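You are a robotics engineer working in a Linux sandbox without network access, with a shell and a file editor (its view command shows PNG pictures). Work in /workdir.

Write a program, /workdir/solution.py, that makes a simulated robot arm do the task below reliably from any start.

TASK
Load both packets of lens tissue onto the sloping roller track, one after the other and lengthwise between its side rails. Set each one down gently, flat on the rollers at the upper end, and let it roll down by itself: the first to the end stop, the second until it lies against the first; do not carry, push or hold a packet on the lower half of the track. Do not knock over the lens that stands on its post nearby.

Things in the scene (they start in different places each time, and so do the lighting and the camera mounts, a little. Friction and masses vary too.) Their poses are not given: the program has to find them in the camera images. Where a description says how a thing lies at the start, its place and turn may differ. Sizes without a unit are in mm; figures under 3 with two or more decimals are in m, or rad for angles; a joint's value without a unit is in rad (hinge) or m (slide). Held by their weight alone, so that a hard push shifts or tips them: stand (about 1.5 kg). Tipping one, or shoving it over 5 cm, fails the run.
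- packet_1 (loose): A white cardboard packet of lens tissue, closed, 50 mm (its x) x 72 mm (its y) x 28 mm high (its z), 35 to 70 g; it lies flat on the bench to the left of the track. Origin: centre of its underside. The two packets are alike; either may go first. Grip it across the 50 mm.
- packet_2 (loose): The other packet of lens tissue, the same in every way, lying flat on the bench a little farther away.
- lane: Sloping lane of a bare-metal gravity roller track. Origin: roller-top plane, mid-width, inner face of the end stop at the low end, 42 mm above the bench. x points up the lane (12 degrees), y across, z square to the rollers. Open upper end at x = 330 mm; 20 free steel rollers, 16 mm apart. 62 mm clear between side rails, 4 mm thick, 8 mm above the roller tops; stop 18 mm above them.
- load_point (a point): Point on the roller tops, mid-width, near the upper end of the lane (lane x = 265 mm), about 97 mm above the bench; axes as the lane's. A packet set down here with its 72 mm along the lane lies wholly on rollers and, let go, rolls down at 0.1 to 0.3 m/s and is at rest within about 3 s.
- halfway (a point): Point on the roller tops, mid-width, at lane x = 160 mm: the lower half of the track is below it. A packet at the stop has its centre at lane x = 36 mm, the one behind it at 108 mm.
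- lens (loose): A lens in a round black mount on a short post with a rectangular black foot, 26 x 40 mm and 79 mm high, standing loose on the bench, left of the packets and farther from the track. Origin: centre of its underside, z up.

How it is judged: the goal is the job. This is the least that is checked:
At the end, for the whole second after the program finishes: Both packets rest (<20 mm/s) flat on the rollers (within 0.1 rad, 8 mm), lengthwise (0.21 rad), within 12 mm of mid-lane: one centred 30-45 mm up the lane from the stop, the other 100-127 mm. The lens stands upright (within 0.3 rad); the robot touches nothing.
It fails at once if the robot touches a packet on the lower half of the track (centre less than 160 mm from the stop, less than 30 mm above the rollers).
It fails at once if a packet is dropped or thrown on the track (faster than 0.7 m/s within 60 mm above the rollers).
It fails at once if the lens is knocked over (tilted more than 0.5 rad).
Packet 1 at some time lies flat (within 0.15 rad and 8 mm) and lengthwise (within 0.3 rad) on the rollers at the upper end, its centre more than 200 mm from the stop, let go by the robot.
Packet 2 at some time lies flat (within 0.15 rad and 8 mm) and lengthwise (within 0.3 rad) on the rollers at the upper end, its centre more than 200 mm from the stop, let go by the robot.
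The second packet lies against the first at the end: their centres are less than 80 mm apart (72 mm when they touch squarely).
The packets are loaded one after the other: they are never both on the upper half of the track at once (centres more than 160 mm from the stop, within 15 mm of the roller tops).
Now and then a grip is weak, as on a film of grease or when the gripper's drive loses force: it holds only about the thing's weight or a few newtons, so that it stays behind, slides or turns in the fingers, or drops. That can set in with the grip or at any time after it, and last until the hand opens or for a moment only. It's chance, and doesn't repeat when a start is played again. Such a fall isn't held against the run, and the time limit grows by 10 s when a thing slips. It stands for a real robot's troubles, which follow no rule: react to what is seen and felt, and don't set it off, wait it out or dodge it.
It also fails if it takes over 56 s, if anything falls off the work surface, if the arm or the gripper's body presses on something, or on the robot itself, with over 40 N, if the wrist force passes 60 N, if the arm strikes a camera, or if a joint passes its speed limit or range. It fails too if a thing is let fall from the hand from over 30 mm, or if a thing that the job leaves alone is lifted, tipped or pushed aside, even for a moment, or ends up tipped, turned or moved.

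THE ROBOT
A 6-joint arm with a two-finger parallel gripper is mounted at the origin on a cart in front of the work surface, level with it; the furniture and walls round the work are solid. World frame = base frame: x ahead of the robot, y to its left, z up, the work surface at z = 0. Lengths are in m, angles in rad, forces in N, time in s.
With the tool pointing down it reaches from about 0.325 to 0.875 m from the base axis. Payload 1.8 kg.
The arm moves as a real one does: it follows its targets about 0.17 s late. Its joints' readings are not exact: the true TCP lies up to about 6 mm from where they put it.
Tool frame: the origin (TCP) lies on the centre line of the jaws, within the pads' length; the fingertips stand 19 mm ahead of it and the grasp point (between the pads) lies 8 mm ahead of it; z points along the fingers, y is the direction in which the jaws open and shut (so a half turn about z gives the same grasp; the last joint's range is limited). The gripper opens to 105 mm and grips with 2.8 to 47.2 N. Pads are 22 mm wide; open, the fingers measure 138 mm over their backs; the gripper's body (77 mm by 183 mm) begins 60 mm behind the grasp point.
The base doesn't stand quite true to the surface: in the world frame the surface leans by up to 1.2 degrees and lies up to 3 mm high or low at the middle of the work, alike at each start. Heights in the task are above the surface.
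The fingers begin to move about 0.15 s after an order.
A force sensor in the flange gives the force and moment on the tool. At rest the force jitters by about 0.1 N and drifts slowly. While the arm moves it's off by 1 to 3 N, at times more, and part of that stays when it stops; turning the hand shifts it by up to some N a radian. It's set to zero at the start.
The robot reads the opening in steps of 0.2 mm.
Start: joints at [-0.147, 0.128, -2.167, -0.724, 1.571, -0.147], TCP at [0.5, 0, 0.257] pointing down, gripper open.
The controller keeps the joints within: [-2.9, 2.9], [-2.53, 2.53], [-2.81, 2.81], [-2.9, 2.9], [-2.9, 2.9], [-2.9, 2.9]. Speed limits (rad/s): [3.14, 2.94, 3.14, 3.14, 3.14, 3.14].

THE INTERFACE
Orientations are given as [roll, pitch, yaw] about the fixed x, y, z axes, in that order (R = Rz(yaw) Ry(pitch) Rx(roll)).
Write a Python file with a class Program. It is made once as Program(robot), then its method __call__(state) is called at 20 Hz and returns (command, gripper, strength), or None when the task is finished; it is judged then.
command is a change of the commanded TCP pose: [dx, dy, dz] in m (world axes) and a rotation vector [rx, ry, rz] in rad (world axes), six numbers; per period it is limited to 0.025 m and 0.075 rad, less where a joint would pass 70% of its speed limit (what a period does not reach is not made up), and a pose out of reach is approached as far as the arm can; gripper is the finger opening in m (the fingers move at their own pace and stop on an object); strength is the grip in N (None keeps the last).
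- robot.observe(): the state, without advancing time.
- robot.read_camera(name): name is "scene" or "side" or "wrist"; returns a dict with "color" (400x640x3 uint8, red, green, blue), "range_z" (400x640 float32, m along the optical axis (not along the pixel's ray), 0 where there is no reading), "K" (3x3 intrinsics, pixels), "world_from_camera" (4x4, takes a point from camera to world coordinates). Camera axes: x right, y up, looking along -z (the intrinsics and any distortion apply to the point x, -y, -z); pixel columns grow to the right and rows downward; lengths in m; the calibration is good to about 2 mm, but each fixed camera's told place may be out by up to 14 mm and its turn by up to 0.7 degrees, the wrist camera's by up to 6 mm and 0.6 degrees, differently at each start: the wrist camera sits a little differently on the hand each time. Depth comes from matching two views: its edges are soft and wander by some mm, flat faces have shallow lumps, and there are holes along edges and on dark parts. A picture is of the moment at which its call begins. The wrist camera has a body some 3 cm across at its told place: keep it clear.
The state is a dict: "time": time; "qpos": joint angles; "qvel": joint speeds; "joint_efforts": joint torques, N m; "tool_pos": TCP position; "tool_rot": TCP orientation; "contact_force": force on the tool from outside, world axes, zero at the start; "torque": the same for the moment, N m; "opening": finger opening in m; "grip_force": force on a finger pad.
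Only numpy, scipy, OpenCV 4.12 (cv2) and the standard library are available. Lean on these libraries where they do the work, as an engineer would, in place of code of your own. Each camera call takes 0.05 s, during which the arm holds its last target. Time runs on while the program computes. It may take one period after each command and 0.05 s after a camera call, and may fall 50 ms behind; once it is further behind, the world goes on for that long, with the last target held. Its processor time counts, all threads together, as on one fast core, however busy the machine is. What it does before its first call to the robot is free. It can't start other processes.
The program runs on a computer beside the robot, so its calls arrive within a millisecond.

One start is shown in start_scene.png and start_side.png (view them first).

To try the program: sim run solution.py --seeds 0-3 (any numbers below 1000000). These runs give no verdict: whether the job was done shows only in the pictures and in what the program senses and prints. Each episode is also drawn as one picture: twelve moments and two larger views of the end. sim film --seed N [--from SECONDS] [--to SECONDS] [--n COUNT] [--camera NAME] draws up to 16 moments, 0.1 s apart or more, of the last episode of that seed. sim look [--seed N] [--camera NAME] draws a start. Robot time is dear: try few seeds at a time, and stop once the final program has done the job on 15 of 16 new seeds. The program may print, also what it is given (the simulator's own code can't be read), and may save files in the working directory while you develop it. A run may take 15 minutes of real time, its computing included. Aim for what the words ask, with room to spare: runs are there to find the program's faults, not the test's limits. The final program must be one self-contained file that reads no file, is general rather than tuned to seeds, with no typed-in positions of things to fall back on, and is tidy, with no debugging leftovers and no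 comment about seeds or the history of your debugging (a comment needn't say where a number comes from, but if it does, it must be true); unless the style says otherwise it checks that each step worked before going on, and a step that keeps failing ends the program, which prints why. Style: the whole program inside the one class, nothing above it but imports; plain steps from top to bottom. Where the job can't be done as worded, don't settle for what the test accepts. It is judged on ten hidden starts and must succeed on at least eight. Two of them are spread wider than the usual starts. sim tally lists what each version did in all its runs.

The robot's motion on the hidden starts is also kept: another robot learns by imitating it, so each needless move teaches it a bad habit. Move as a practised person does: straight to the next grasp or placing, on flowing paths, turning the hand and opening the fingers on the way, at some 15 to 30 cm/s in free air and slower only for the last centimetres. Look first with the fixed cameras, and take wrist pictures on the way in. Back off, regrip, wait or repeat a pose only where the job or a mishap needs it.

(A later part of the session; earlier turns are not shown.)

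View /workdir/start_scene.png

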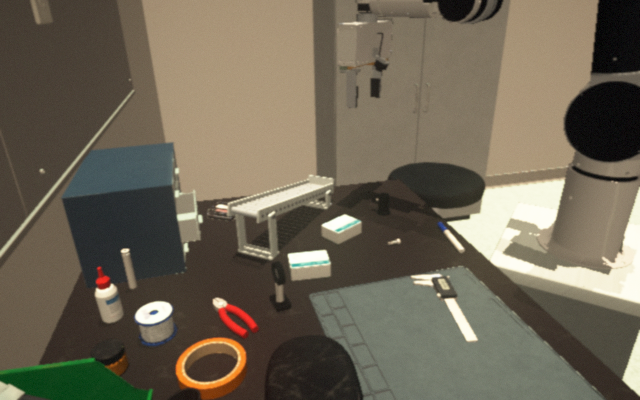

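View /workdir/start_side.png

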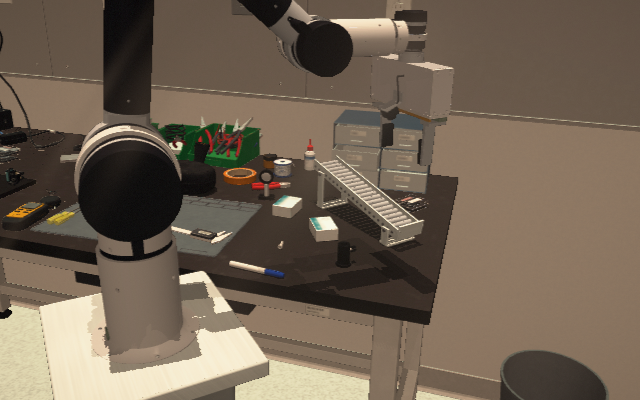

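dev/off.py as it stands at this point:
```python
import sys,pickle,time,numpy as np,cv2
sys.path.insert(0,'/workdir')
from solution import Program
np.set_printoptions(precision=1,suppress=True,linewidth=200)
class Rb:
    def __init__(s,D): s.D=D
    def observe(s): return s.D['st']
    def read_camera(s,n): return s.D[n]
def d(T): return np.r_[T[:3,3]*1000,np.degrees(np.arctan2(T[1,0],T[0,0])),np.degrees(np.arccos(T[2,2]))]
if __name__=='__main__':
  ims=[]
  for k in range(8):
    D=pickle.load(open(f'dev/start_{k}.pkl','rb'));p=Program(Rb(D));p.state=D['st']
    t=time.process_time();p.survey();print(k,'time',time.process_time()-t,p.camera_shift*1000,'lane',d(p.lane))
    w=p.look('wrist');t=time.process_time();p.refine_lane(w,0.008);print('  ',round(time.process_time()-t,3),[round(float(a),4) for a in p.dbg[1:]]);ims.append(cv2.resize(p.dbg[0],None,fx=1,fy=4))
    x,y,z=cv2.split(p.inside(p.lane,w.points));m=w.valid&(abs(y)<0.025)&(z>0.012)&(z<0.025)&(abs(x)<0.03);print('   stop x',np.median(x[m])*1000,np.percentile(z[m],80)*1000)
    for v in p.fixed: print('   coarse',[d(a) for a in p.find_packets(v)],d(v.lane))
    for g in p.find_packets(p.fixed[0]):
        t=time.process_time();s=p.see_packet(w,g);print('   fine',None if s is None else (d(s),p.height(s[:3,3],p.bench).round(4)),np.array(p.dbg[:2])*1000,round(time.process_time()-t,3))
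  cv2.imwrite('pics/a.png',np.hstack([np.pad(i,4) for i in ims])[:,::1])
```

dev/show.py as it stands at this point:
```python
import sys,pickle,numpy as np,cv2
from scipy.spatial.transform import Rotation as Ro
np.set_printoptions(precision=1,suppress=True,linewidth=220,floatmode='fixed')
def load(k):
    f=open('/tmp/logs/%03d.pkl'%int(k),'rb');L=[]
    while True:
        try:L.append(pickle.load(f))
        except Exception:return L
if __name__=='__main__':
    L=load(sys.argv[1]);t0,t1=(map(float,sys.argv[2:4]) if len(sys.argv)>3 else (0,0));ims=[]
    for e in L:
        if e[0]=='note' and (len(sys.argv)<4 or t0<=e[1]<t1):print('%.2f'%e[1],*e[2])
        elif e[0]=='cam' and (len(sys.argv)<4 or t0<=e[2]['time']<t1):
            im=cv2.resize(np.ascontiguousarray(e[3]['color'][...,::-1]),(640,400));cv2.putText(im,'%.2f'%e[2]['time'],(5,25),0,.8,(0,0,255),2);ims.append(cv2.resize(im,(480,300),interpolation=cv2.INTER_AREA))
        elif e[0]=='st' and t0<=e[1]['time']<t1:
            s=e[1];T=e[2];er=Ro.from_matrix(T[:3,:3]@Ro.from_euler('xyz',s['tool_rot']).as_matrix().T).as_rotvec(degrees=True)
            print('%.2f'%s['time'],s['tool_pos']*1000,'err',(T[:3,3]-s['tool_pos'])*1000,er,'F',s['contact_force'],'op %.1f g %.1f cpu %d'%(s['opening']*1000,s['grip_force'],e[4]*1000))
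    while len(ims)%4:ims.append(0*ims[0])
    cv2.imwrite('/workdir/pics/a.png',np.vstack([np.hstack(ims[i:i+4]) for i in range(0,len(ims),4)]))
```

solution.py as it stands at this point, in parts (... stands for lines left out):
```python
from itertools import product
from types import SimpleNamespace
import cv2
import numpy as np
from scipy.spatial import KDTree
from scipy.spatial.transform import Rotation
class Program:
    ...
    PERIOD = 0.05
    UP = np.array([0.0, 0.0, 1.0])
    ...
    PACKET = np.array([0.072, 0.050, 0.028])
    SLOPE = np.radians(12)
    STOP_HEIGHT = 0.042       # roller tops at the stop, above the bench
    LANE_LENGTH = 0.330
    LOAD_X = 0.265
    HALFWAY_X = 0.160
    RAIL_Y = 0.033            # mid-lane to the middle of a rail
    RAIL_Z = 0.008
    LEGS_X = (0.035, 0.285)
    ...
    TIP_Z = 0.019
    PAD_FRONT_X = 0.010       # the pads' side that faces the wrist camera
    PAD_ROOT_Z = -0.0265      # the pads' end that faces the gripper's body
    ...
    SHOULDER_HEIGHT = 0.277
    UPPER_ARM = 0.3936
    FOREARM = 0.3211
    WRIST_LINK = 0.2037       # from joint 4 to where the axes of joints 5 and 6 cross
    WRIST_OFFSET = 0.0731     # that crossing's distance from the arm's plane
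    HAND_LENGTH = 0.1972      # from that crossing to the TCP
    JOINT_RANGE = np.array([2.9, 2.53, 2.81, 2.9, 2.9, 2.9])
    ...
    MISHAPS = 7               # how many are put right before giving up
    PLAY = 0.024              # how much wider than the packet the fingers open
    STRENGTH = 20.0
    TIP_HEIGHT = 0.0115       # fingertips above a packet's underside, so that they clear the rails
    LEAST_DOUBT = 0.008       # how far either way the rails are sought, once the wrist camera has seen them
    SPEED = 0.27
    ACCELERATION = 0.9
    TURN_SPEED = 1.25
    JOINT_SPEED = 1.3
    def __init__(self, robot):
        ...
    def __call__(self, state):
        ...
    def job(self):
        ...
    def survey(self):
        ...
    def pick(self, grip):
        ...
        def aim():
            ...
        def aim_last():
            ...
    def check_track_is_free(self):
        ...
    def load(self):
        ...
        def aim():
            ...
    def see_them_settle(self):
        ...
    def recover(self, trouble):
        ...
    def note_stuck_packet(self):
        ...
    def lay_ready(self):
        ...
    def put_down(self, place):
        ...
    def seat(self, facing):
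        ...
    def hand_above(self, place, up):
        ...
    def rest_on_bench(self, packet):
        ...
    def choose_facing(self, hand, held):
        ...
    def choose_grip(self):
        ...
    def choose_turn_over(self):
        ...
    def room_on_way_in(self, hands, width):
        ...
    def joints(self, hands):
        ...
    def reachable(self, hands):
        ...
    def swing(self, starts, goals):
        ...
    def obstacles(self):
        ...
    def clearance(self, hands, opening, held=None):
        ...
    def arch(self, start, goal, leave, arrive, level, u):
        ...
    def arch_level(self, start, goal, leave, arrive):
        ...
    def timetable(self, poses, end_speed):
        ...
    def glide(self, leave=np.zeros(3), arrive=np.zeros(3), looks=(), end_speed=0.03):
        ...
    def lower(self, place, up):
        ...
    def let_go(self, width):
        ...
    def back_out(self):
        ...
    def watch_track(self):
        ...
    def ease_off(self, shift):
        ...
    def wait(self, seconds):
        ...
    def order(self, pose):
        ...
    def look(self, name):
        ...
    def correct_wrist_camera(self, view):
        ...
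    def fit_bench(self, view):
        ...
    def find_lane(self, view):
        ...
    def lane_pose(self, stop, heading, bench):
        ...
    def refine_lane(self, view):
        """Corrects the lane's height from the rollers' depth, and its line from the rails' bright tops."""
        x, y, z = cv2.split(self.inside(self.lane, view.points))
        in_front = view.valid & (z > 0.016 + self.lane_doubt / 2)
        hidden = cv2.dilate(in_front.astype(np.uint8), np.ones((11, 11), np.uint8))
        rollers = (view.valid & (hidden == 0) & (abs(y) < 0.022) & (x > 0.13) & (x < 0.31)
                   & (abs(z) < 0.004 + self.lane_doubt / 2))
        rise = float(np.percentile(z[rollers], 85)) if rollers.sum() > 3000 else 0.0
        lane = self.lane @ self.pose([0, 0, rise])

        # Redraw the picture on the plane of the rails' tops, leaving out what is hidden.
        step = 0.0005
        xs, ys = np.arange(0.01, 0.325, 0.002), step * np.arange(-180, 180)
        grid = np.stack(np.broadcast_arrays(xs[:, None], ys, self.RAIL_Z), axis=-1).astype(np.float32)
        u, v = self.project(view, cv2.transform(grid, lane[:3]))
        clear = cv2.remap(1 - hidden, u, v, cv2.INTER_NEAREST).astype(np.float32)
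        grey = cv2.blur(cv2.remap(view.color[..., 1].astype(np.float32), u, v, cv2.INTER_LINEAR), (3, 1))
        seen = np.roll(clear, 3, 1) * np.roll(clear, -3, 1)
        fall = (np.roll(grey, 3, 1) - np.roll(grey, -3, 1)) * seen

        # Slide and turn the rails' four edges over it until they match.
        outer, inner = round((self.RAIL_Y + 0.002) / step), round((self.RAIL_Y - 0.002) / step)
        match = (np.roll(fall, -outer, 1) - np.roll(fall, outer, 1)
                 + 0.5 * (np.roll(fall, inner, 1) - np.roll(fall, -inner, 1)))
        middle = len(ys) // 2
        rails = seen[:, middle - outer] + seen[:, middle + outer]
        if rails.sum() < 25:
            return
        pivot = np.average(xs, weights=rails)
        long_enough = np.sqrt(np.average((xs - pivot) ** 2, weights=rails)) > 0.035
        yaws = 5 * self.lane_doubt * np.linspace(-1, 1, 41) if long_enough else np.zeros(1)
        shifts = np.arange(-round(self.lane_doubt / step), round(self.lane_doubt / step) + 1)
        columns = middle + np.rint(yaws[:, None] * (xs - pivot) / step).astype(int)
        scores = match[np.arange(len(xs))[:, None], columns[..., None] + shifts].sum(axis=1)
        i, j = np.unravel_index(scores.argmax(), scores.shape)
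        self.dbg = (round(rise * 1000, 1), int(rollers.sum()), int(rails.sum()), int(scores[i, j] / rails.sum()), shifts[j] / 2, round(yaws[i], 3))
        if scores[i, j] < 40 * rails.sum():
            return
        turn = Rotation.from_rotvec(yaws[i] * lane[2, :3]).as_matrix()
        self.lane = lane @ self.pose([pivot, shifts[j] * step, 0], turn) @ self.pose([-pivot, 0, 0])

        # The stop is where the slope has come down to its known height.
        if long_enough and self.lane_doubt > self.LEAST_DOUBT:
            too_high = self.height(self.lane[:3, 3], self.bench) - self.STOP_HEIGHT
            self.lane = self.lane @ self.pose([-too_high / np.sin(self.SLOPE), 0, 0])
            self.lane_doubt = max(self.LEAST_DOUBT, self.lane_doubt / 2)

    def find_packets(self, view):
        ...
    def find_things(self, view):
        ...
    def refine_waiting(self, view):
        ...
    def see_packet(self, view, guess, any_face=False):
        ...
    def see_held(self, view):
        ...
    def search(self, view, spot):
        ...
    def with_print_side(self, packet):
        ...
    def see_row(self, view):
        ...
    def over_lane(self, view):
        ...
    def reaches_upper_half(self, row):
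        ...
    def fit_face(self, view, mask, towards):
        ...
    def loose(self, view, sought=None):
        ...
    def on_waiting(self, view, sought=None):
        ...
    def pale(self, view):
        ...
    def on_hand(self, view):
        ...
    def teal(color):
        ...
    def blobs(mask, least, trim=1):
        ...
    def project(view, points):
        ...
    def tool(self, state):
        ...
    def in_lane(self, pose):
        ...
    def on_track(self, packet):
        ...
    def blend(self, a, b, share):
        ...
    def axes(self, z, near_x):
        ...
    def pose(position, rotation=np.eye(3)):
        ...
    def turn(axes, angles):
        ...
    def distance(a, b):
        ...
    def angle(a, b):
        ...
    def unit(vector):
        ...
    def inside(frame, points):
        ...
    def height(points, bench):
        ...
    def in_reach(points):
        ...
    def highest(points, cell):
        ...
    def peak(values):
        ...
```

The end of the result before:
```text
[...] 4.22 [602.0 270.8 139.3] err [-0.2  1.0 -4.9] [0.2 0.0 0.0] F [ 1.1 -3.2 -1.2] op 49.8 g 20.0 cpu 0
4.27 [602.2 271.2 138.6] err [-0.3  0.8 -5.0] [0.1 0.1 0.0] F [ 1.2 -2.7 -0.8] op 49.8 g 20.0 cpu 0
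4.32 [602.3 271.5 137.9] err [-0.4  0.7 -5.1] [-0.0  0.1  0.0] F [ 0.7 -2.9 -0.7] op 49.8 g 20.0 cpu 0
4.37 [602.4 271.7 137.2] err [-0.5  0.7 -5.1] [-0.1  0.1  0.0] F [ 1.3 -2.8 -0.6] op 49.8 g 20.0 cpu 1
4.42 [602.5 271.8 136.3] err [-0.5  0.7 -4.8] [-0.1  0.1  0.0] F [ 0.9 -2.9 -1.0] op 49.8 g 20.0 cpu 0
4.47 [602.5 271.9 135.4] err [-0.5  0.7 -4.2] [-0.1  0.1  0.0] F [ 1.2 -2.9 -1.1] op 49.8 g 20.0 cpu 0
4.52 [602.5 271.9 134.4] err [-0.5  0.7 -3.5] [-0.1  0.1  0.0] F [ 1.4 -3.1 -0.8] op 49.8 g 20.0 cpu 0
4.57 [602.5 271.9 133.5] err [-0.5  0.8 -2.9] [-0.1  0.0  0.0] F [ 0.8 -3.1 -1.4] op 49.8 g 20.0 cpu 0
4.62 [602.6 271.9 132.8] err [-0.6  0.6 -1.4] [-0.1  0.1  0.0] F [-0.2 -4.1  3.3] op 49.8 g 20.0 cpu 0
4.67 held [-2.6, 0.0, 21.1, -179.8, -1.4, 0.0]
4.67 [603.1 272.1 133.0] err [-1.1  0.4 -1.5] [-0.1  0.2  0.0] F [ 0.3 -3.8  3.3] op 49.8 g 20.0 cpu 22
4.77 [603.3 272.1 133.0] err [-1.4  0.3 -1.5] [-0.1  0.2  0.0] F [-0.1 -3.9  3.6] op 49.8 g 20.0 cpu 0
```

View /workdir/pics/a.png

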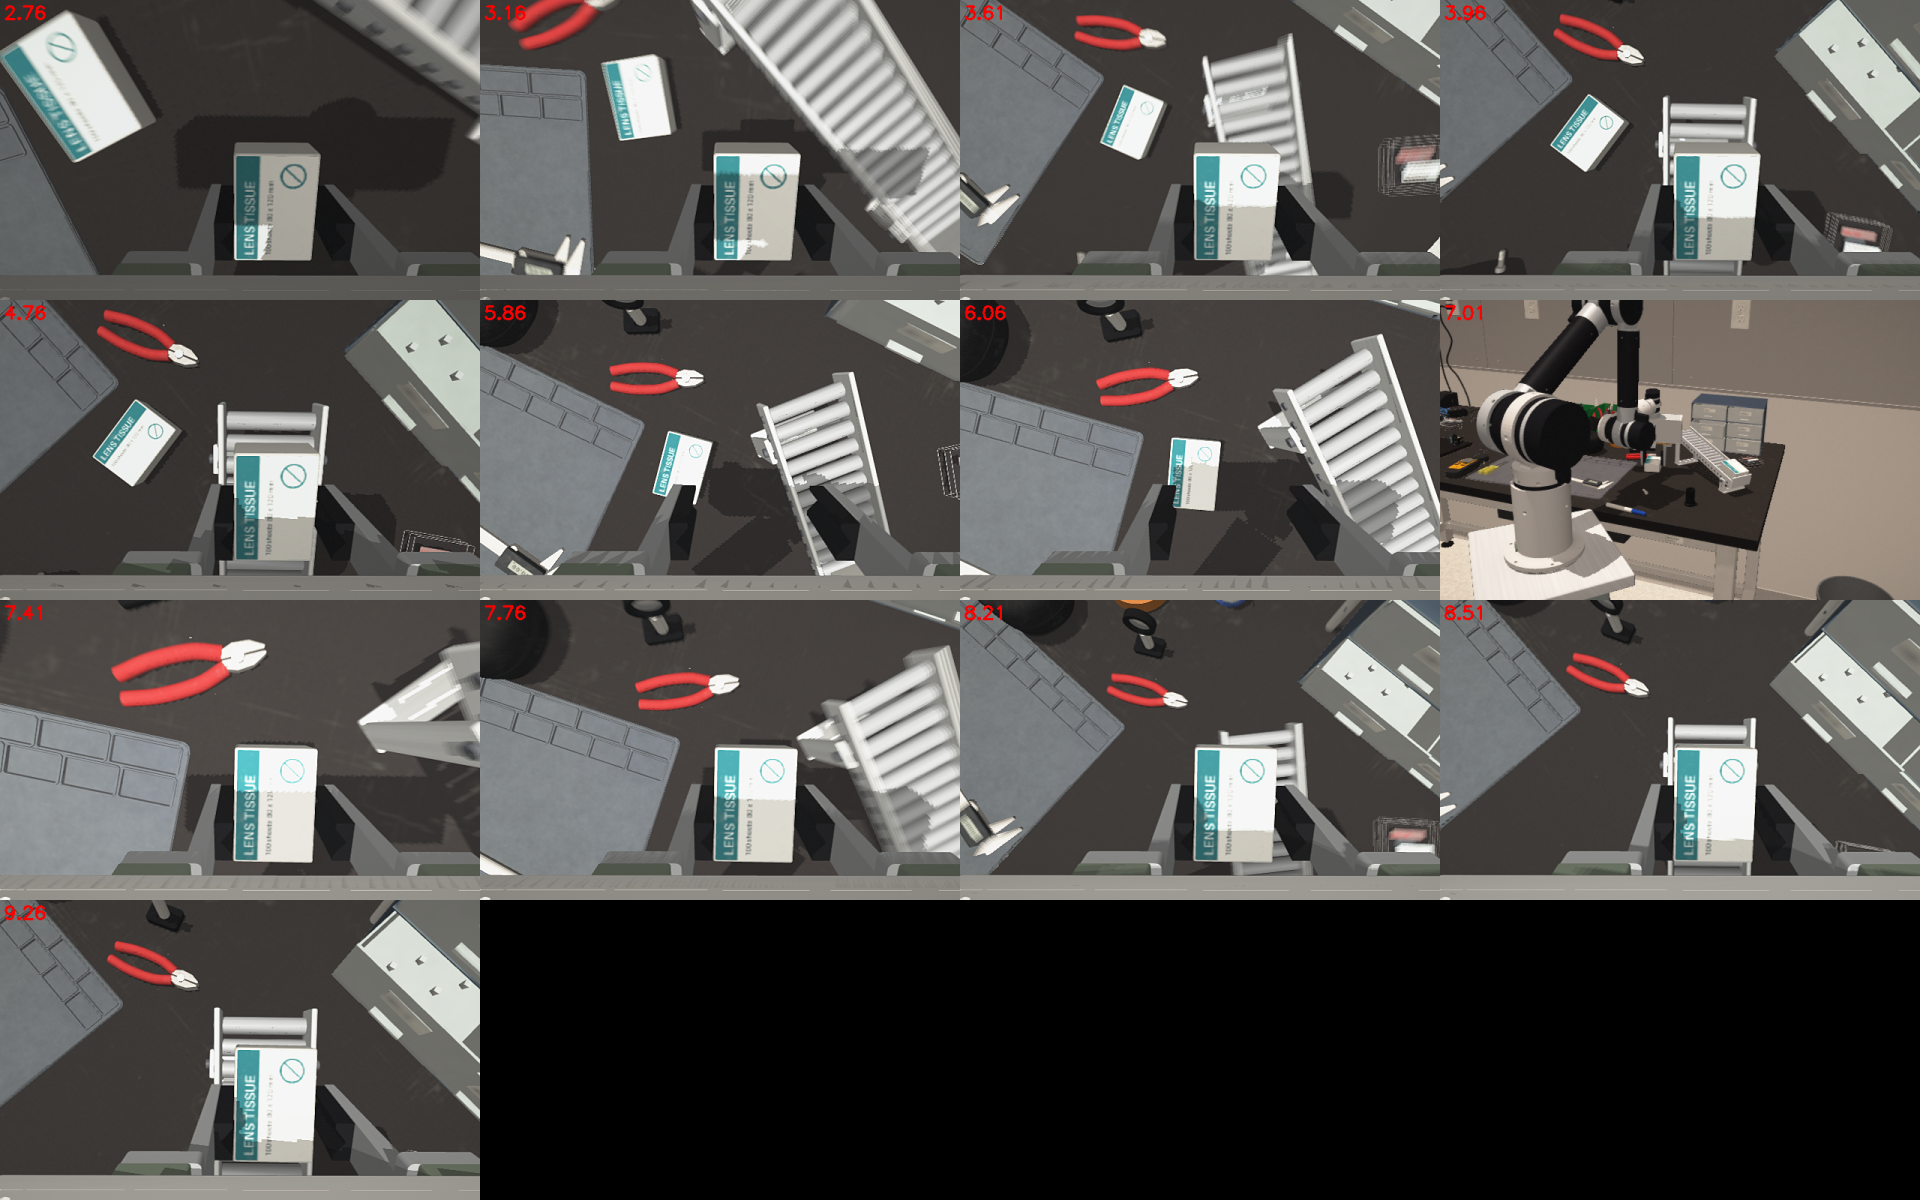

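```bash
cd /workdir; python3 - <<'E'
s=open('solution.py').read()
import re
s=re.sub(r"        self\.dbg = .*\n","",s)
s=s.replace('''        lane = self.lane @ self.pose([0, 0, rise])

''','''        lane = self.lane = self.lane @ self.pose([0, 0, rise])

        # Sideways motion blurs the rails; such a picture is used only while there is no better one.
        ahead = (view.tool - view.tool_soon) @ [0.05, 0, 0.05, 1]
        if abs(ahead[:3] @ lane[:3, 1]) > 0.04 * self.PERIOD and self.lane_doubt <= self.LEAST_DOUBT:
            return

''')
open('solution.py','w').write(s)
E
cat solution.py
```

```text
from itertools import product
from types import SimpleNamespace

import cv2
import numpy as np
from scipy.spatial import KDTree
from scipy.spatial.transform import Rotation


class Program:
    """Loads two packets of lens tissue onto the roller track, one after the other.

    Poses are 4x4 matrices in the world frame. A packet's frame lies at its centre, with x along
    the 72 mm, y across the 50 mm and z out of the printed face. A grip is the tool's pose in the
    packet's frame. The steps are generators that yield one command for each period and return what
    went wrong, or None.
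    """

    PERIOD = 0.05
    UP = np.array([0.0, 0.0, 1.0])

    # The things
    PACKET = np.array([0.072, 0.050, 0.028])
    SLOPE = np.radians(12)
    STOP_HEIGHT = 0.042       # roller tops at the stop, above the bench
    LANE_LENGTH = 0.330
    LOAD_X = 0.265
    HALFWAY_X = 0.160
    RAIL_Y = 0.033            # mid-lane to the middle of a rail
    RAIL_Z = 0.008
    LEGS_X = (0.035, 0.285)

    # The hand, in the tool frame
    TIP_Z = 0.019
    PAD_FRONT_X = 0.010       # the pads' side that faces the wrist camera
    PAD_ROOT_Z = -0.0265      # the pads' end that faces the gripper's body

    # The arm, as its joint readings and tool poses show it
    SHOULDER_HEIGHT = 0.277
    UPPER_ARM = 0.3936
    FOREARM = 0.3211
    WRIST_LINK = 0.2037       # from joint 4 to where the axes of joints 5 and 6 cross
    WRIST_OFFSET = 0.0731     # that crossing's distance from the arm's plane
    HAND_LENGTH = 0.1972      # from that crossing to the TCP
    JOINT_RANGE = np.array([2.9, 2.53, 2.81, 2.9, 2.9, 2.9])

    # The handling
    MISHAPS = 7               # how many are put right before giving up
    PLAY = 0.024              # how much wider than the packet the fingers open
    STRENGTH = 20.0
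    TIP_HEIGHT = 0.0115       # fingertips above a packet's underside, so that they clear the rails
    LEAST_DOUBT = 0.008       # how far either way the rails are sought, once the wrist camera has seen them
    SPEED = 0.27
    ACCELERATION = 0.9
    TURN_SPEED = 1.25
    JOINT_SPEED = 1.3

    def __init__(self, robot):
        self.robot = robot
        self.random = np.random.default_rng(0)
        self.camera_shift = np.zeros(3)
        self.bench = None
        self.packet = None        # pose of the packet that is being dealt with
        self.held = None          # its pose in the tool frame, while it is in the hand
        self.just_let_go = False
        self.loaded = 0
        self.mishaps = 0
        self.opening = self.PACKET[1] + self.PLAY
        self.steps = self.job()

    def __call__(self, state):
        self.state = state
        if self.held is not None:
            self.packet = self.tool(state) @ self.held
        try:
            return next(self.steps, None)
        except RuntimeError as reason:
            print(f"Stopped: {reason}.")
            return None

    # ------------------------------------------------------------------ the job

    def job(self):
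        self.survey()
        while True:
            if self.packet is None and self.waiting:
                self.packet, self.sighted = self.waiting.pop(0), False

            if self.packet is None:
                trouble = yield from self.see_them_settle()
                if not trouble:
                    print("Both packets lie at the stop.")
                    return
            elif (grip := self.choose_grip()) is None:
                trouble = yield from self.lay_ready()
            else:
                trouble = ((yield from self.pick(grip))
                           or (yield from self.check_track_is_free())
                           or (yield from self.load()))

            if trouble:
                yield from self.recover(trouble)

    def survey(self):
        """Finds the bench, the track, the packets and the things to keep clear of."""
        self.target = self.tool(self.state)
        scene, side, wrist = self.look("scene"), self.look("side"), self.look("wrist")
        self.correct_wrist_camera(wrist)
        for view in (scene, side, wrist):
            view.bench = self.fit_bench(view)
        self.bench, self.empty_side = wrist.bench, side

        lanes = [lane for lane in map(self.find_lane, (scene, side)) if lane is not None]
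        if not lanes:
            raise RuntimeError("the fixed cameras do not show the track")
        lane = np.mean(lanes, axis=0)
        self.lane, self.lane_doubt = self.lane_pose(lane[:2, 3], lane[:2, 0], self.bench), 0.025
        for _ in range(2):
            self.refine_lane(wrist)

        guesses = self.find_packets(scene)
        guesses += [guess for guess in self.find_packets(side)
                    if all(self.distance(guess, other) > 0.07 for other in guesses)]
        if len(guesses) < 2:
            raise RuntimeError("the fixed cameras do not show two packets")
        self.waiting = sorted(guesses[:2], key=lambda packet: self.distance(packet, self.target))
        self.refine_waiting(wrist)
        self.free_spot = self.rest_on_bench(self.waiting[0])
        self.things = self.find_things(scene)

    def pick(self, grip):
        """Goes to the packet, aiming with the wrist camera on the way in, and grips it."""
        def aim():
            view = self.look("wrist")
            self.refine_waiting(view)
            if self.lane_doubt > self.LEAST_DOUBT:
                self.refine_lane(view)
            seen = self.see_packet(view, self.packet)
            if seen is not None:
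                self.packet, self.sighted, self.goal = seen, True, seen @ grip

        def aim_last():
            aim()
            if not self.sighted:
                return "the packet is not where it was expected"
            if self.clearance(self.goal, self.opening)[0] < 0.001:
                return "the hand has less room than it seemed"

        width = abs(grip[:3, 1]) @ self.PACKET
        self.opening, self.goal = width + self.PLAY, self.packet @ grip
        trouble = yield from self.glide(leave=-0.02 * self.just_let_go * self.target[:3, 2],
                                        arrive=0.04 * self.goal[:3, 2], looks=[(0.12, aim), (0.06, aim_last)])
        if trouble:
            return trouble

        for _ in range(3):
            self.opening, firm = 0.0, 0
            for _ in range(14):
                yield self.order(self.target)
                firm = firm + 1 if self.state["grip_force"] > 0.7 * self.STRENGTH else 0
                if firm == 2:
                    break
            if abs(self.state["opening"] - width) > 0.008:
                yield from self.let_go(width)
                return "the fingers did not close on the packet's sides"
            if firm == 2:
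                self.held = np.linalg.inv(self.tool(self.state)) @ self.packet
                self.held[1, 3], self.taken_from = 0, self.packet
                return None
            print("The grip feels weak: gripping again.")
            yield from self.let_go(width)
        return "the grip stays weak"

    def check_track_is_free(self):
        """Makes sure that the packet loaded before has left the upper half of the track."""
        if self.loaded == 0 or self.on_track(self.packet):
            return None
        if not self.reaches_upper_half(self.see_row(self.look("side"))):
            return None
        if not self.reaches_upper_half((yield from self.watch_track())):
            return None
        yield from self.let_go(self.PACKET[1])
        self.waiting.append(self.packet)
        return self.note_stuck_packet()

    def load(self):
        """Carries the held packet to the load point, sets it on the rollers and lets go."""
        def aim():
            view = self.look("wrist")
            before, seen = self.held, self.see_held(view)
            if seen is None:
                return "the packet has moved out of sight in the hand"
            self.held = seen
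            self.refine_lane(view)
            self.refine_waiting(view)
            self.goal = self.hand_above(self.seat(facing), self.lane[:3, 2])
            slid = abs(seen[2, 3] - before[2, 3]) > 0.003 or abs(seen[2, 0] - before[2, 0]) > 0.1
            if slid and abs(self.in_lane(self.target)[1]) > 0.06:
                return "the packet slides in the fingers"
            if not self.reachable(self.goal) or self.clearance(self.goal, self.state["opening"])[0] < 0.004:
                return "the fingers would meet the rails"

        facing = self.choose_facing(self.target, self.held)
        self.goal = self.hand_above(self.seat(facing), self.lane[:3, 2])
        lift = 0.025
        for _ in range(3):
            trouble = yield from self.glide(leave=lift * self.UP, arrive=-lift * self.lane[:3, 2], end_speed=0.015,
                                            looks=[(0.24, aim), (0.14, aim), (0.05, aim), (0.01, aim)])
            if trouble:
                return trouble
            yield from self.lower(self.seat(facing), self.lane[:3, 2])

            # Let go only if the packet is seen to lie flat on the rollers between the rails.
            trouble = aim()
            if trouble:
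                return trouble
            error = np.linalg.inv(self.seat(facing)) @ self.tool(self.state) @ self.held
            if abs(error[1, 3]) < 0.006 and error[2, 3] < 0.003 and error[2, 2] > np.cos(0.06):
                yield from self.let_go(self.PACKET[1])
                self.packet, self.loaded = None, self.loaded + 1
                return None
            print("The packet does not lie flat: setting it down again.")
            lift = 0.012
        return "the packet does not come to lie flat on the rollers"

    def see_them_settle(self):
        """Lifts the hand clear and watches until both packets lie still at the stop."""
        yield from self.back_out()
        row = yield from self.watch_track()
        if self.reaches_upper_half(row):
            return self.note_stuck_packet()
        if row is None or row[0] > 0.03 or abs(row[1] - row[0] - 2 * self.PACKET[0]) > 0.035:
            raise RuntimeError("the packets do not lie together at the stop, and may not be touched there")
        return None

    # ------------------------------------------------------------------ mishaps

    def recover(self, trouble):
        """Puts down what is still in the hand, and finds out where the packet lies."""
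        self.mishaps += 1
        if self.held is not None:
            spot = self.free_spot if self.on_track(self.taken_from) else self.taken_from
            level = self.axes(self.UP, spot[:3, 0] * np.copysign(1, spot[:3, 0] @ self.packet[:3, 0]))
            yield from self.put_down(self.rest_on_bench(self.pose(spot[:3, 3], level)))
        if self.mishaps > self.MISHAPS:
            raise RuntimeError(f"too many mishaps, the last being that {trouble}")
        print(f"Looking again, because {trouble}.")

        self.opening = max(self.opening, self.PACKET[1] + self.PLAY)
        yield from self.back_out()

        # Look from here, then from above the spot, then from either side of it.
        spot, away = self.packet[:3, 3], self.lane[:3, 1] * np.copysign(1, self.in_lane(self.packet)[1])
        for offset in (None, 0.0, 0.09, -0.15):
            if offset is not None:
                self.goal = self.pose([*(spot + offset * away)[:2], 0.21], self.axes(-self.UP, self.target[:3, 0]))
                yield from self.glide()
            row = yield from self.watch_track()
            if row and not self.reaches_upper_half(row) and row[1] - row[0] > (self.loaded + 0.5) * self.PACKET[0]:
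                print("The packet has rolled down the track.")
                self.packet, self.loaded = None, self.loaded + 1
                return
            found = self.search(self.look("wrist"), spot)
            if found is not None:
                self.packet, self.sighted = self.with_print_side(found), True
                return
        raise RuntimeError("the packet cannot be found where the hand may take it")

    def note_stuck_packet(self):
        self.packet, self.loaded = self.seat(0.0), self.loaded - 1
        return "a packet has not rolled down"

    def lay_ready(self):
        """Moves a packet that lies on the wrong face, or too close to something, to a free place."""
        grip, place = self.choose_turn_over()
        trouble = yield from self.pick(grip)
        if trouble:
            return trouble
        yield from self.put_down(place)
        return "the packet had to be laid ready first"

    def put_down(self, place):
        self.goal = self.hand_above(place, self.UP)
        width = self.state["opening"]
        yield from self.glide(leave=0.005 * self.UP, arrive=-0.02 * self.UP, end_speed=0.015)
        if self.held is None:
            return
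        yield from self.lower(place, self.UP)
        if self.distance(self.packet, place) > 0.028:
            raise RuntimeError("the packet cannot be put down on the bench")
        yield from self.let_go(width)

    # ------------------------------------------------------------------ planning

    def seat(self, facing):
        """The pose of a packet that lies at the load point, facing up the lane or down it."""
        return self.lane @ self.pose([self.LOAD_X, 0, self.PACKET[2] / 2], self.turn("z", facing))

    def hand_above(self, place, up):
        """The pose of the hand that has the held packet just above the place."""
        return self.pose(0.003 * up) @ place @ np.linalg.inv(self.held)

    def rest_on_bench(self, packet):
        """The packet's pose, raised or lowered until it rests on the bench."""
        gap = self.height(packet[:3, 3], self.bench) - abs(packet[2, :3]) @ self.PACKET / 2
        return self.pose(-gap * self.UP) @ packet

    def choose_facing(self, hand, held):
        return min((0.0, np.pi), key=lambda facing: self.swing(hand, self.seat(facing) @ np.linalg.inv(held)))

    def choose_grip(self):
        """The plainest grip across the 50 mm that gives the hand room, leaning away from the track if need be."""
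        if self.packet[2, 2] < 0.8:
            return None
        grips, leans = [], []
        for flip, pitch, roll in product((0, np.pi), np.radians(np.arange(-30, 31, 10)),
                                         np.radians(np.arange(-9, 10, 3))):
            tips = self.TIP_HEIGHT + 0.011 * abs(np.sin(pitch)) + 0.028 * abs(np.sin(roll)) - self.PACKET[2] / 2
            grips.append(self.pose([0, 0, tips + 0.006], self.turn("xyz", [np.pi + roll, pitch, flip]))
                         @ self.pose([0, 0, 0.006 - self.TIP_Z]))
            leans.append(2 * abs(pitch) + 7 * abs(roll))
        hands = self.packet @ grips
        seated = np.array([self.seat(facing) @ grips for facing in (0, np.pi)])
        fits = self.clearance(seated, self.PACKET[1]).reshape(2, -1) > 0.001
        onward = np.where(fits, self.swing(hands, seated), np.inf).min(axis=0)
        efforts = self.swing(self.target, hands) + onward + leans
< truncated lines 327-687 >
..., middle + outer]
        if rails.sum() < 25:
            return
        pivot = np.average(xs, weights=rails)
        long_enough = np.sqrt(np.average((xs - pivot) ** 2, weights=rails)) > 0.035
        yaws = 5 * self.lane_doubt * np.linspace(-1, 1, 41) if long_enough else np.zeros(1)
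        shifts = np.arange(-round(self.lane_doubt / step), round(self.lane_doubt / step) + 1)
        columns = middle + np.rint(yaws[:, None] * (xs - pivot) / step).astype(int)
        scores = match[np.arange(len(xs))[:, None], columns[..., None] + shifts].sum(axis=1)
        i, j = np.unravel_index(scores.argmax(), scores.shape)
        if scores[i, j] < 40 * rails.sum():
            return
        turn = Rotation.from_rotvec(yaws[i] * lane[2, :3]).as_matrix()
        self.lane = lane @ self.pose([pivot, shifts[j] * step, 0], turn) @ self.pose([-pivot, 0, 0])

        # The stop is where the slope has come down to its known height.
        if long_enough and self.lane_doubt > self.LEAST_DOUBT:
            too_high = self.height(self.lane[:3, 3], self.bench) - self.STOP_HEIGHT
            self.lane = self.lane @ self.pose([-too_high / np.sin(self.SLOPE), 0, 0])
            self.lane_doubt = max(self.LEAST_DOUBT, self.lane_doubt / 2)

    def find_packets(self, view):
        """Rough poses of up to two packets on the bench: pale blocks with a teal band along their length."""
        height = self.height(view.points, view.bench)
        block = self.pale(view) & (height > 0.014) & (height < 0.04) & self.in_reach(view.points)
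        points, teal, eye = view.points[block], self.teal(view.color[block]), view.camera[:3, 3]
        on_top = points + (eye - points) * ((self.PACKET[2] - height[block]) / (eye[2] - points[:, 2]))[:, None]
        band, white = on_top[teal, :2], points[~teal, :2]
        found = []
        while len(found) < 2 and len(band) >= 12:
            centre = band[KDTree(band).query_ball_point(band, 0.04, return_length=True).argmax()]
            mine = np.linalg.norm(band - centre, axis=1) < 0.055
            if mine.sum() >= 12 and np.sum(np.linalg.norm(white - centre, axis=1) < 0.05) > 1.5 * mine.sum():
                dx, dy = cv2.fitLine(band[mine].astype(np.float32), cv2.DIST_HUBER, 0.003, 0.001, 0.01).ravel()[:2]
                for _ in range(3):
                    centre = white[np.linalg.norm(white - centre, axis=1) < 0.05].mean(axis=0)
                found.append(self.rest_on_bench(self.pose([*centre, 0], self.axes(self.UP, [dx, dy, 0]))))
            band = band[~mine & (np.linalg.norm(band - centre, axis=1) > 0.055)]
        return found

    def find_things(self, view):
        """Columns of balls that cover whatever else stands on the bench, the lens among it."""
        window = np.ones((3, 3), np.uint8)
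        smeared = cv2.dilate(view.depth, window) - cv2.erode(np.where(view.valid, view.depth, np.float32(9)), window) > 0.02
        height = self.height(view.points, view.bench)
        x, y, _ = cv2.split(self.inside(self.lane, view.points))
        track = (abs(y) < 0.07) & (abs(x - self.LANE_LENGTH / 2) < self.LANE_LENGTH / 2 + 0.04)
        mask = view.valid & ~smeared & ~track & (height > 0.02) & (height < 0.2) & self.in_reach(view.points)
        tops = self.highest(np.c_[view.points[mask][:, :2], height[mask]], 0.012)
        for packet in self.waiting:
            tops = tops[(np.linalg.norm(tops[:, :2] - packet[:2, 3], axis=1) > 0.075) | (tops[:, 2] > 0.04)]
        balls = [(x, y, self.bench @ [x, y, 1] + z, 0.012) for x, y, top in tops for z in np.arange(top, 0, -0.025)[:3]]
        return np.reshape(balls, (-1, 4))

    def refine_waiting(self, view):
        for index, guess in enumerate(self.waiting):
            seen = self.see_packet(view, guess)
            if seen is not None:
                self.waiting[index] = seen

    def see_packet(self, view, guess, any_face=False):
        """The exact pose of a packet that lies near the guess, or None if its upper face is not wholly in view."""
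        near = cv2.inRange(view.points, guess[:3, 3] - 0.07, guess[:3, 3] + 0.07) > 0
        face = self.fit_face(view, near & self.loose(view, guess), self.UP)
        if face is None:
            return None
        normal, points = face
        frame = self.pose(points.mean(axis=0), self.axes(normal, [1, 0, 0]))
        flat = (points - frame[:3, 3]) @ frame[:3, :2]
        (cx, cy), (length, width), angle = cv2.minAreaRect(flat.astype(np.float32))
        if length < width:
            length, width, angle = width, length, angle + 90
        frame = frame @ self.pose([cx, cy, 0], self.turn("z", np.radians(angle)))

        # The face's size tells which of the packet's axes lie along it, across it and out of it.
        for order in ([0, 1, 2], [0, 2, 1], [1, 2, 0]):
            size = self.PACKET[order]
            expected = any_face or abs(normal @ guess[:3, order[2]]) > 0.8
            if expected and max(abs(length - size[0]), abs(width - size[1])) < 0.006:
                axes = frame[:3, np.argsort(order)]
                axes = axes * np.copysign(1, np.sum(axes * guess[:3, :3], axis=0))
                packet = self.pose(frame[:3, 3] - normal * size[2] / 2, self.axes(axes[:, 2], axes[:, 0]))
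                if packet[2, 3] > self.rest_on_bench(packet)[2, 3] - 0.008:
                    return packet
        return None

    def see_held(self, view):
        """The pose of the held packet in the tool frame, or None if it is not seen there."""
        guess = view.tool @ self.held
        x, y, z = cv2.split(self.inside(guess, view.points))
        mask = self.pale(view) & ~self.on_hand(view) & (abs(x) < 0.055) & (abs(y) < 0.021) & (abs(z - 0.012) < 0.02)
        face = self.fit_face(view, mask, guess[:3, 2])
        if face is None:
            return None
        normal, points = face[0] @ view.tool[:3, :3], (face[1] - view.tool[:3, 3]) @ view.tool[:3, :3]
        along = self.unit(np.cross(normal, [0, 1, 0]))
        front, top = np.percentile(points @ along, 99.5), points.mean(axis=0) @ normal
        centre = np.linalg.solve([along, normal, [0, 1, 0]], [front - self.PACKET[0] / 2, top - self.PACKET[2] / 2, 0])
        return self.pose(centre, self.axes(normal, along * np.sign(along @ self.held[:3, 0])))

    def search(self, view, spot):
        """A stray packet near the spot that the hand may take, or None."""
        for blob in self.blobs(self.loose(view), 500, trim=5):
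            guess = self.pose(np.median(view.points[blob & view.valid], axis=0))
            if np.linalg.norm(guess[:2, 3] - spot[:2]) > 0.25:
                continue
            found = self.see_packet(view, guess, any_face=True)
            if found is not None and not (self.on_track(found) and self.in_lane(found)[0] < self.HALFWAY_X + 0.015):
                return found
        return None

    def with_print_side(self, packet):
        """The packet's pose with z out of the printed face, going by which cameras see the teal band."""
        vote = 0.0
        for view in map(self.look, ("wrist", "scene", "side")):
            on_packet = view.valid & np.all(abs(self.inside(packet, view.points)) < self.PACKET / 2 + 0.015, axis=2)
            on_packet &= ~self.on_waiting(view)
            facing = packet[:3, 2] @ self.unit(view.camera[:3, 3] - packet[:3, 3])
            vote += facing * (1.0 if self.teal(view.color[on_packet]).sum() > max(15, 0.03 * on_packet.sum()) else -0.2)
        return packet if vote > 0 else packet @ self.pose([0, 0, 0], self.turn("x", np.pi))

    def see_row(self, view):
        """Where along the lane the packets on the track begin and end, or None if it is empty."""
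        new = self.over_lane(view) & (self.empty_side.depth - view.depth > 0.025)
        new = cv2.morphologyEx(new.astype(np.uint8), cv2.MORPH_OPEN, np.ones((3, 3), np.uint8)) > 0
        if new.sum() < 80:
            return None
        low, high = np.percentile(self.inside(self.lane, view.points)[new][:, 0], [10, 90])
        return low - (high - low) / 8, high + (high - low) / 8

    def over_lane(self, view):
        """The side camera's pixels that show the rollers or what lies on them."""
        middle = (self.lane @ [self.HALFWAY_X, 0, 0, 1])[:2]
        too_high = (self.empty_side.bench - self.bench) @ [*middle, 1]
        x, y, z = cv2.split(self.inside(self.pose(too_high * self.UP) @ self.lane, view.points))
        return (view.valid & (abs(y) < 0.04) & (abs(z - 0.025) < 0.035) & (abs(x - self.LANE_LENGTH / 2) < 0.19)
                & ~self.on_hand(view))

    def reaches_upper_half(self, row):
        return row is not None and row[1] > self.HALFWAY_X + self.PACKET[0] / 2

    def fit_face(self, view, mask, towards):
        """The largest flat patch in the mask that faces the given way: its normal and its points."""
        points = view.points[mask]
        if len(points) < 300:
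            return None
        sample = points[self.random.integers(len(points), size=600)]
        a, b, c = sample.reshape(3, -1, 3)
        normals = np.cross(b - a, c - a)
        normals /= np.linalg.norm(normals, axis=1, keepdims=True) + 1e-12
        support = (abs(sample @ normals.T - np.sum(a * normals, axis=1)) < 0.001).sum(axis=0)
        best = np.argmax(support * (abs(normals @ towards) > 0.65))
        centre, normal = a[best], normals[best]
        for _ in range(3):
            on = abs((points - centre) @ normal) < 0.0015
            if on.sum() < 200:
                return None
            centre, normal = points[on].mean(axis=0), np.linalg.eigh(np.cov(points[on].T))[1][:, 0]
        face = np.zeros_like(mask)
        face[mask] = on
        patch = next(self.blobs(face, 200, trim=5), None)
        if patch is None:
            return None
        points = view.points[patch & face]
        normal = normal * np.sign(normal @ towards)
        return normal, points - np.outer((points - centre) @ normal, normal)

    def loose(self, view, sought=None):
        """The pixels that may show the packet sought: pale, raised, and not on the hand, track or other packet."""
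        x, y, z = cv2.split(self.inside(self.lane, view.points))
        track = (abs(y) < 0.044) & (abs(z + 0.007) < 0.019) & (abs(x - self.LANE_LENGTH / 2) < 0.175)
        raised = self.height(view.points, view.bench) > 0.01
        return self.pale(view) & raised & ~track & ~self.on_hand(view) & ~self.on_waiting(view, sought)

    def on_waiting(self, view, sought=None):
        mask = np.zeros_like(view.valid)
        for packet in self.waiting:
            if packet is not sought:
                half = self.PACKET / 2 + 0.003
                mask |= cv2.inRange(self.inside(packet, view.points), -half, half) > 0
        return mask

    def pale(self, view):
        """The pixels that are clearly brighter than the bench."""
        green = view.color[..., 1]
        bench = view.valid[::8, ::8] & (abs(self.height(view.points[::8, ::8], view.bench)) < 0.005)
        return view.valid & (green > 30 + (np.percentile(green[::8, ::8][bench], 20) if bench.any() else 50))

    def on_hand(self, view):
        x, y, z = cv2.split(self.inside(view.tool, view.points))
        fingers = (abs(x) < 0.015) & (abs(abs(y) - view.opening / 2 - 0.009) < 0.012) & (z < self.TIP_Z + 0.003)
        return fingers | ((z < -0.045) & (abs(x) < 0.06) & (abs(y) < 0.11))

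    @staticmethod
    def teal(color):
        red, green, blue = np.moveaxis(color.astype(np.float32), -1, 0)
        return (np.minimum(green, 1.15 * blue) > 1.15 * red) & (green > 0.92 * blue) & (blue > 0.65 * green)

    @staticmethod
    def blobs(mask, least, trim=1):
        """The mask's connected parts, largest first, with pinholes filled and thin fringes trimmed."""
        mask = cv2.morphologyEx(mask.astype(np.uint8), cv2.MORPH_CLOSE, np.ones((3, 3), np.uint8))
        mask = cv2.morphologyEx(mask, cv2.MORPH_OPEN, np.ones((trim, trim), np.uint8))
        _, labels, stats, _ = cv2.connectedComponentsWithStats(mask)
        areas = stats[1:, cv2.CC_STAT_AREA]
        return (labels == 1 + i for i in np.argsort(-areas) if areas[i] >= least)

    @staticmethod
    def project(view, points):
        """The pixel columns and rows at which an array of world points is seen."""
        x, y, z = cv2.split(cv2.transform(points, np.linalg.inv(view.camera)[:3]))
        K, z = view.K.astype(np.float32), np.minimum(z, -0.01)
        return K[0, 2] - K[0, 0] * x / z, K[1, 2] + K[1, 1] * y / z

    # ------------------------------------------------------------------ geometry

    def tool(self, state):
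        return self.pose(state["tool_pos"], self.turn("xyz", state["tool_rot"]))

    def in_lane(self, pose):
        return (np.linalg.inv(self.lane) @ pose)[:3, 3]

    def on_track(self, packet):
        _, y, z = self.in_lane(packet)
        return abs(y) < 0.06 and z > 0

    def blend(self, a, b, share):
        turn = Rotation.from_matrix(b[:3, :3] @ a[:3, :3].T).as_rotvec()
        return self.pose(a[:3, 3] + share * (b[:3, 3] - a[:3, 3]),
                         Rotation.from_rotvec(share * turn).as_matrix() @ a[:3, :3])

    def axes(self, z, near_x):
        y = self.unit(np.cross(z, near_x))
        return np.c_[np.cross(y, z), y, z]

    @staticmethod
    def pose(position, rotation=np.eye(3)):
        pose = np.eye(4)
        pose[:3, :3], pose[:3, 3] = rotation, position
        return pose

    @staticmethod
    def turn(axes, angles):
        return Rotation.from_euler(axes, angles).as_matrix()

    @staticmethod
    def distance(a, b):
        return np.linalg.norm(a[:3, 3] - b[:3, 3])

    @staticmethod
    def angle(a, b):
        return np.arccos(np.clip((np.sum(a[:3, :3] * b[:3, :3]) - 1) / 2, -1, 1))

    @staticmethod
    def unit(vector):
        return np.asarray(vector, float) / np.linalg.norm(vector)

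    @staticmethod
    def inside(frame, points):
        """An image of world points, expressed in the frame."""
        return cv2.transform(points, np.linalg.inv(frame)[:3])

    @staticmethod
    def height(points, bench):
        a, b, c = bench.tolist()
        return points[..., 2] - a * points[..., 0] - b * points[..., 1] - c

    @staticmethod
    def in_reach(points):
        return (abs(np.hypot(points[..., 0], points[..., 1]) - 0.6) < 0.33) & (points[..., 0] > 0)

    @staticmethod
    def highest(points, cell):
        """The highest point in each cell of a level grid."""
        points = points[np.argsort(-points[:, 2])]
        cells = np.floor(points[:, :2] / cell).astype(int) @ [10000, 1]
        return points[np.unique(cells, return_index=True)[1]]

    @staticmethod
    def peak(values):
        """Where the values crowd most closely."""
        if len(values) < 30:
            raise RuntimeError("the wrist camera does not show the fingers")
        values = np.sort(values)
        crowd = np.searchsorted(values, values + 0.002) - np.arange(len(values))
        first = crowd.argmax()
        return float(values[first:first + crowd[first]].mean())
```

```bash
cd /workdir; cp solution.py dev/prev.py; python3 - <<'E'
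s=open('solution.py').read()
def rep(a,b):
    global s
    assert a in s, a
    s=s.replace(a,b)
def between(a,b,new):
    global s
    i=s.index(a);j=s.index(b,i);s=s[:i]+new+s[j:]
rep('''        ahead = (view.tool - view.tool_soon) @ [0.05, 0, 0.05, 1]
        if abs(ahead[:3] @ lane[:3, 1]) > 0.04 * self.PERIOD and self.lane_doubt <= self.LEAST_DOUBT:
''','''        lag = (self.target - view.tool)[:3] @ [0.05, 0, 0.05, 1]
        if abs(lag @ lane[:3, 1]) > 0.006 and self.lane_doubt <= self.LEAST_DOUBT:
''')
between('    def __init__','    def __call__','''    def __init__(self, robot):
        self.robot = robot
        self.random = np.random.default_rng(0)
        self.state = None

        # What the survey finds
        self.camera_shift = np.zeros(3)       # correction to the wrist camera's told place, in the tool frame
        self.camera_place = None
        self.bench = None
        self.lane, self.lane_doubt = None, 0.025
        self.things = None
        self.empty_side = None                # the side camera's picture of the empty track
        self.free_spot = None                 # where the first packet lay

        # How the job stands
        self.waiting = []                     # poses of the packets whose turn has not come
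        self.packet = None                    # pose of the packet whose turn it is
        self.sighted = False                  # whether the wrist camera has confirmed that pose
        self.held = None                      # its pose in the tool frame, while it is in the hand
        self.taken_from = None
        self.loaded = 0
        self.mishaps = 0

        # What the arm is told
        self.target = None                    # the commanded pose
        self.goal = None                      # where the present move is to end
        self.opening = self.PACKET[1] + self.PLAY
        self.just_let_go = False

        self.steps = self.job()

''')
between('    def job(self)','    def survey','''    def job(self):
        self.survey()
        while True:
            if self.loaded < 2:
                trouble = yield from self.load_next_packet()
            else:
                trouble = yield from self.see_them_settle()
                if not trouble:
                    print("Both packets lie at the stop.")
                    return
            if trouble:
                yield from self.recover(trouble)

''')
rep('''        lane = np.mean(lanes, axis=0)
        self.lane, self.lane_doubt = self.lane_pose(lane[:2, 3], lane[:2, 0], self.bench), 0.025
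''','''        lane = np.mean([lane for lane in lanes if self.distance(lane, lanes[0]) < 0.07], axis=0)
        self.lane = self.lane_pose(lane[:2, 3], lane[:2, 0], self.bench)
''')
rep('''    def pick(self, grip):''','''    def load_next_packet(self):
        if self.packet is None:
            self.packet, self.sighted = self.waiting.pop(0), False
        grip = self.choose_grip()
        if grip is None:
            return (yield from self.lay_ready())
        trouble = yield from self.pick(grip)
        if not trouble:
            trouble = yield from self.check_track_is_free()
        if not trouble:
            trouble = yield from self.set_on_track()
        return trouble

    def pick(self, grip):''')
between('    def load(self)','    def see_them_settle','''    def set_on_track(self):
        """Carries the held packet to the load point, sets it on the rollers and lets go."""
        def measure():
            view = self.look("wrist")
            seen = self.see_held(view)
            if seen is None:
                return "the packet is no longer seen between the fingers"
            self.held = seen
            self.refine_lane(view)
            self.refine_waiting(view)
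            self.goal = self.hand_above(self.seat(facing), self.lane[:3, 2])

        def aim():
            before = self.held
            trouble = measure()
            if trouble:
                return trouble
            slid = abs(self.held[2, 3] - before[2, 3]) > 0.003 or abs(self.held[2, 0] - before[2, 0]) > 0.1
            if slid and abs(self.in_lane(self.target)[1]) > 0.06:
                return "the packet slides in the fingers"
            if not self.reachable(self.goal) or self.clearance(self.goal, self.state["opening"])[0] < 0.004:
                return "the packet cannot be set down as it is held"

        facing = self.choose_facing(self.target, self.held)
        self.goal = self.hand_above(self.seat(facing), self.lane[:3, 2])
        for lift in (0.025, 0.012, 0.012):
            trouble = yield from self.glide(leave=lift * self.UP, arrive=-lift * self.lane[:3, 2], end_speed=0.015,
                                            looks=[(0.24, aim), (0.14, aim), (0.05, aim), (0.01, aim)])
            if not trouble:
                yield from self.lower(self.seat(facing), self.lane[:3, 2])
                trouble = measure()
            if trouble:
                return trouble

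            # Let go only if the packet is seen to lie flat on the rollers between the rails.
            error = np.linalg.inv(self.seat(facing)) @ self.tool(self.state) @ self.held
            if abs(error[1, 3]) < 0.006 and error[2, 3] < 0.003 and error[2, 2] > np.cos(0.06):
                yield from self.let_go(self.PACKET[1])
                self.packet, self.loaded = None, self.loaded + 1
                return None
            print("The packet does not lie flat on the rollers yet.")
        return "the packet does not come to lie flat on the rollers"

''')
rep('''                self.held = None
                return "the packet slipped out of the hand"
''','''                self.held, still_to_descend = None, max(0, self.state["tool_pos"][2] - self.target[2, 3])
                yield self.order(self.pose(still_to_descend * self.UP) @ self.target)
                return "the packet slipped out of the hand"
''')
between('    @staticmethod\n    def angle','    @staticmethod\n    def unit','')
rep("mask = self.pale(view) & ~self.on_hand(view) & (abs(x) < 0.055)","mask = view.valid & ~self.on_hand(view) & (abs(x) < 0.055)")
rep("return self.pale(view) & raised &","return view.valid & raised &")
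rep("the packet sought: pale, raised, and not","the packet sought: raised, and not")
rep("self.blobs(self.loose(view), 500, trim=5)","self.blobs(self.loose(view) & self.pale(view), 500)")
rep("self.blobs(face, 200, trim=5)","self.blobs(face, 200)")
rep("def blobs(mask, least, trim=1):","def blobs(mask, least):")
rep("np.ones((trim, trim), np.uint8)","np.ones((5, 5), np.uint8)")
rep('''        smeared = cv2.dilate(view.depth, window) - cv2.erode(np.where(view.valid, view.depth, np.float32(9)), window) > 0.02
''','''        nearest = cv2.erode(np.where(view.valid, view.depth, np.float32(9)), window)
        smeared = cv2.dilate(view.depth, window) - nearest > 0.02
''')
rep('''    def note_stuck_packet(self):
''','''    def note_stuck_packet(self):
        """Gives the turn back to the packet that was loaded last."""
''')
rep('''    def put_down(self, place):
''','''    def put_down(self, place):
        """Lays the held packet on the bench, unless it is lost on the way."""
''')
open('solution.py','w').write(s)
E
awk 'length>120{print FILENAME": "FNR}' solution.py; python3 -m pyflakes solution.py 2>&1 | head -3
cat > dev/replay.py <<'E'
from off import *
from show import load
import importlib.util
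from scipy.spatial.transform import Rotation as Ro
def T(v): 
    M=np.eye(4);M[:3,3]=np.array(v[:3])/1000;M[:3,:3]=Ro.from_euler('xyz',v[3:],degrees=True).as_matrix();return M
for k in range(18,26):
    L=load(k);C=[e for e in L if e[0]=='cam'];D={e[1]:e[3] for e in C[:3]};D['st']=C[0][2];p=Program(Rb(D));p.state=D['st'];p.survey();p.waiting=[]
    o='%d lane x:'%k;eh=ep=0;miss=0;last=None
    for e in L[8:]:
        if e[0]=='st':p.target=e[2]
        if e[0]=='cam' and e[1]=='wrist' and 'K' in e[3]:D['wrist']=e[3];D['st']=e[2];v=p.look('wrist')
        if e[0]=='note' and e[1]>0 and e[2][1]:
            if e[2][0]=='held':
                p.held=T(e[2][1]);r=p.see_held(v);eh=max(eh,p.distance(r,p.held));p.refine_lane(v);o+=' %.1f'%(p.seat(0)[0,3]*1000)
            if e[2][0]=='packet':
                r=p.see_packet(v,T(e[2][1]))
                if r is None: miss+=1
                else: ep=max(ep,p.distance(r,T(e[2][1])))
    print(o,'| held diff %.1f packet diff %.1f missed %d'%(eh*1000,ep*1000,miss))
E
python3 dev/replay.py
```

```text
solution.py: 378
18 lane x: 583.5 583.5 583.5 584.9 584.9 584.9 584.9 584.9 584.5 584.5 | held diff 0.1 packet diff 0.6 missed 0
19 lane x: 533.6 533.6 533.6 535.1 535.1 535.1 535.1 535.1 535.1 535.1 | held diff 0.1 packet diff 0.3 missed 0
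20 lane x: 520.9 520.9 520.9 521.8 521.3 521.3 521.3 521.3 521.4 521.4 | held diff 0.1 packet diff 0.1 missed 0
21 lane x: 556.9 556.9 556.9 559.4 559.9 559.9 559.8 559.8 559.8 559.8 | held diff 0.1 packet diff 1.4 missed 0
22 lane x: 602.1 602.2 602.2 602.7 603.7 603.7 603.7 603.7 602.7 602.7 | held diff 0.1 packet diff 0.4 missed 0
23 lane x: 554.4 554.5 554.5 554.5 555.5 555.5 555.5 555.5 555.1 555.5 | held diff 0.1 packet diff 0.2 missed 0
24 lane x: 542.5 542.5 542.5 540.6 541.1 541.1 541.1 541.1 541.1 541.1 | held diff 0.1 packet diff 0.1 missed 0
25 lane x: 559.3 559.2 559.2 559.7 559.7 559.7 559.7 559.7 560.2 559.7 | held diff 0.1 packet diff 0.6 missed 0
```

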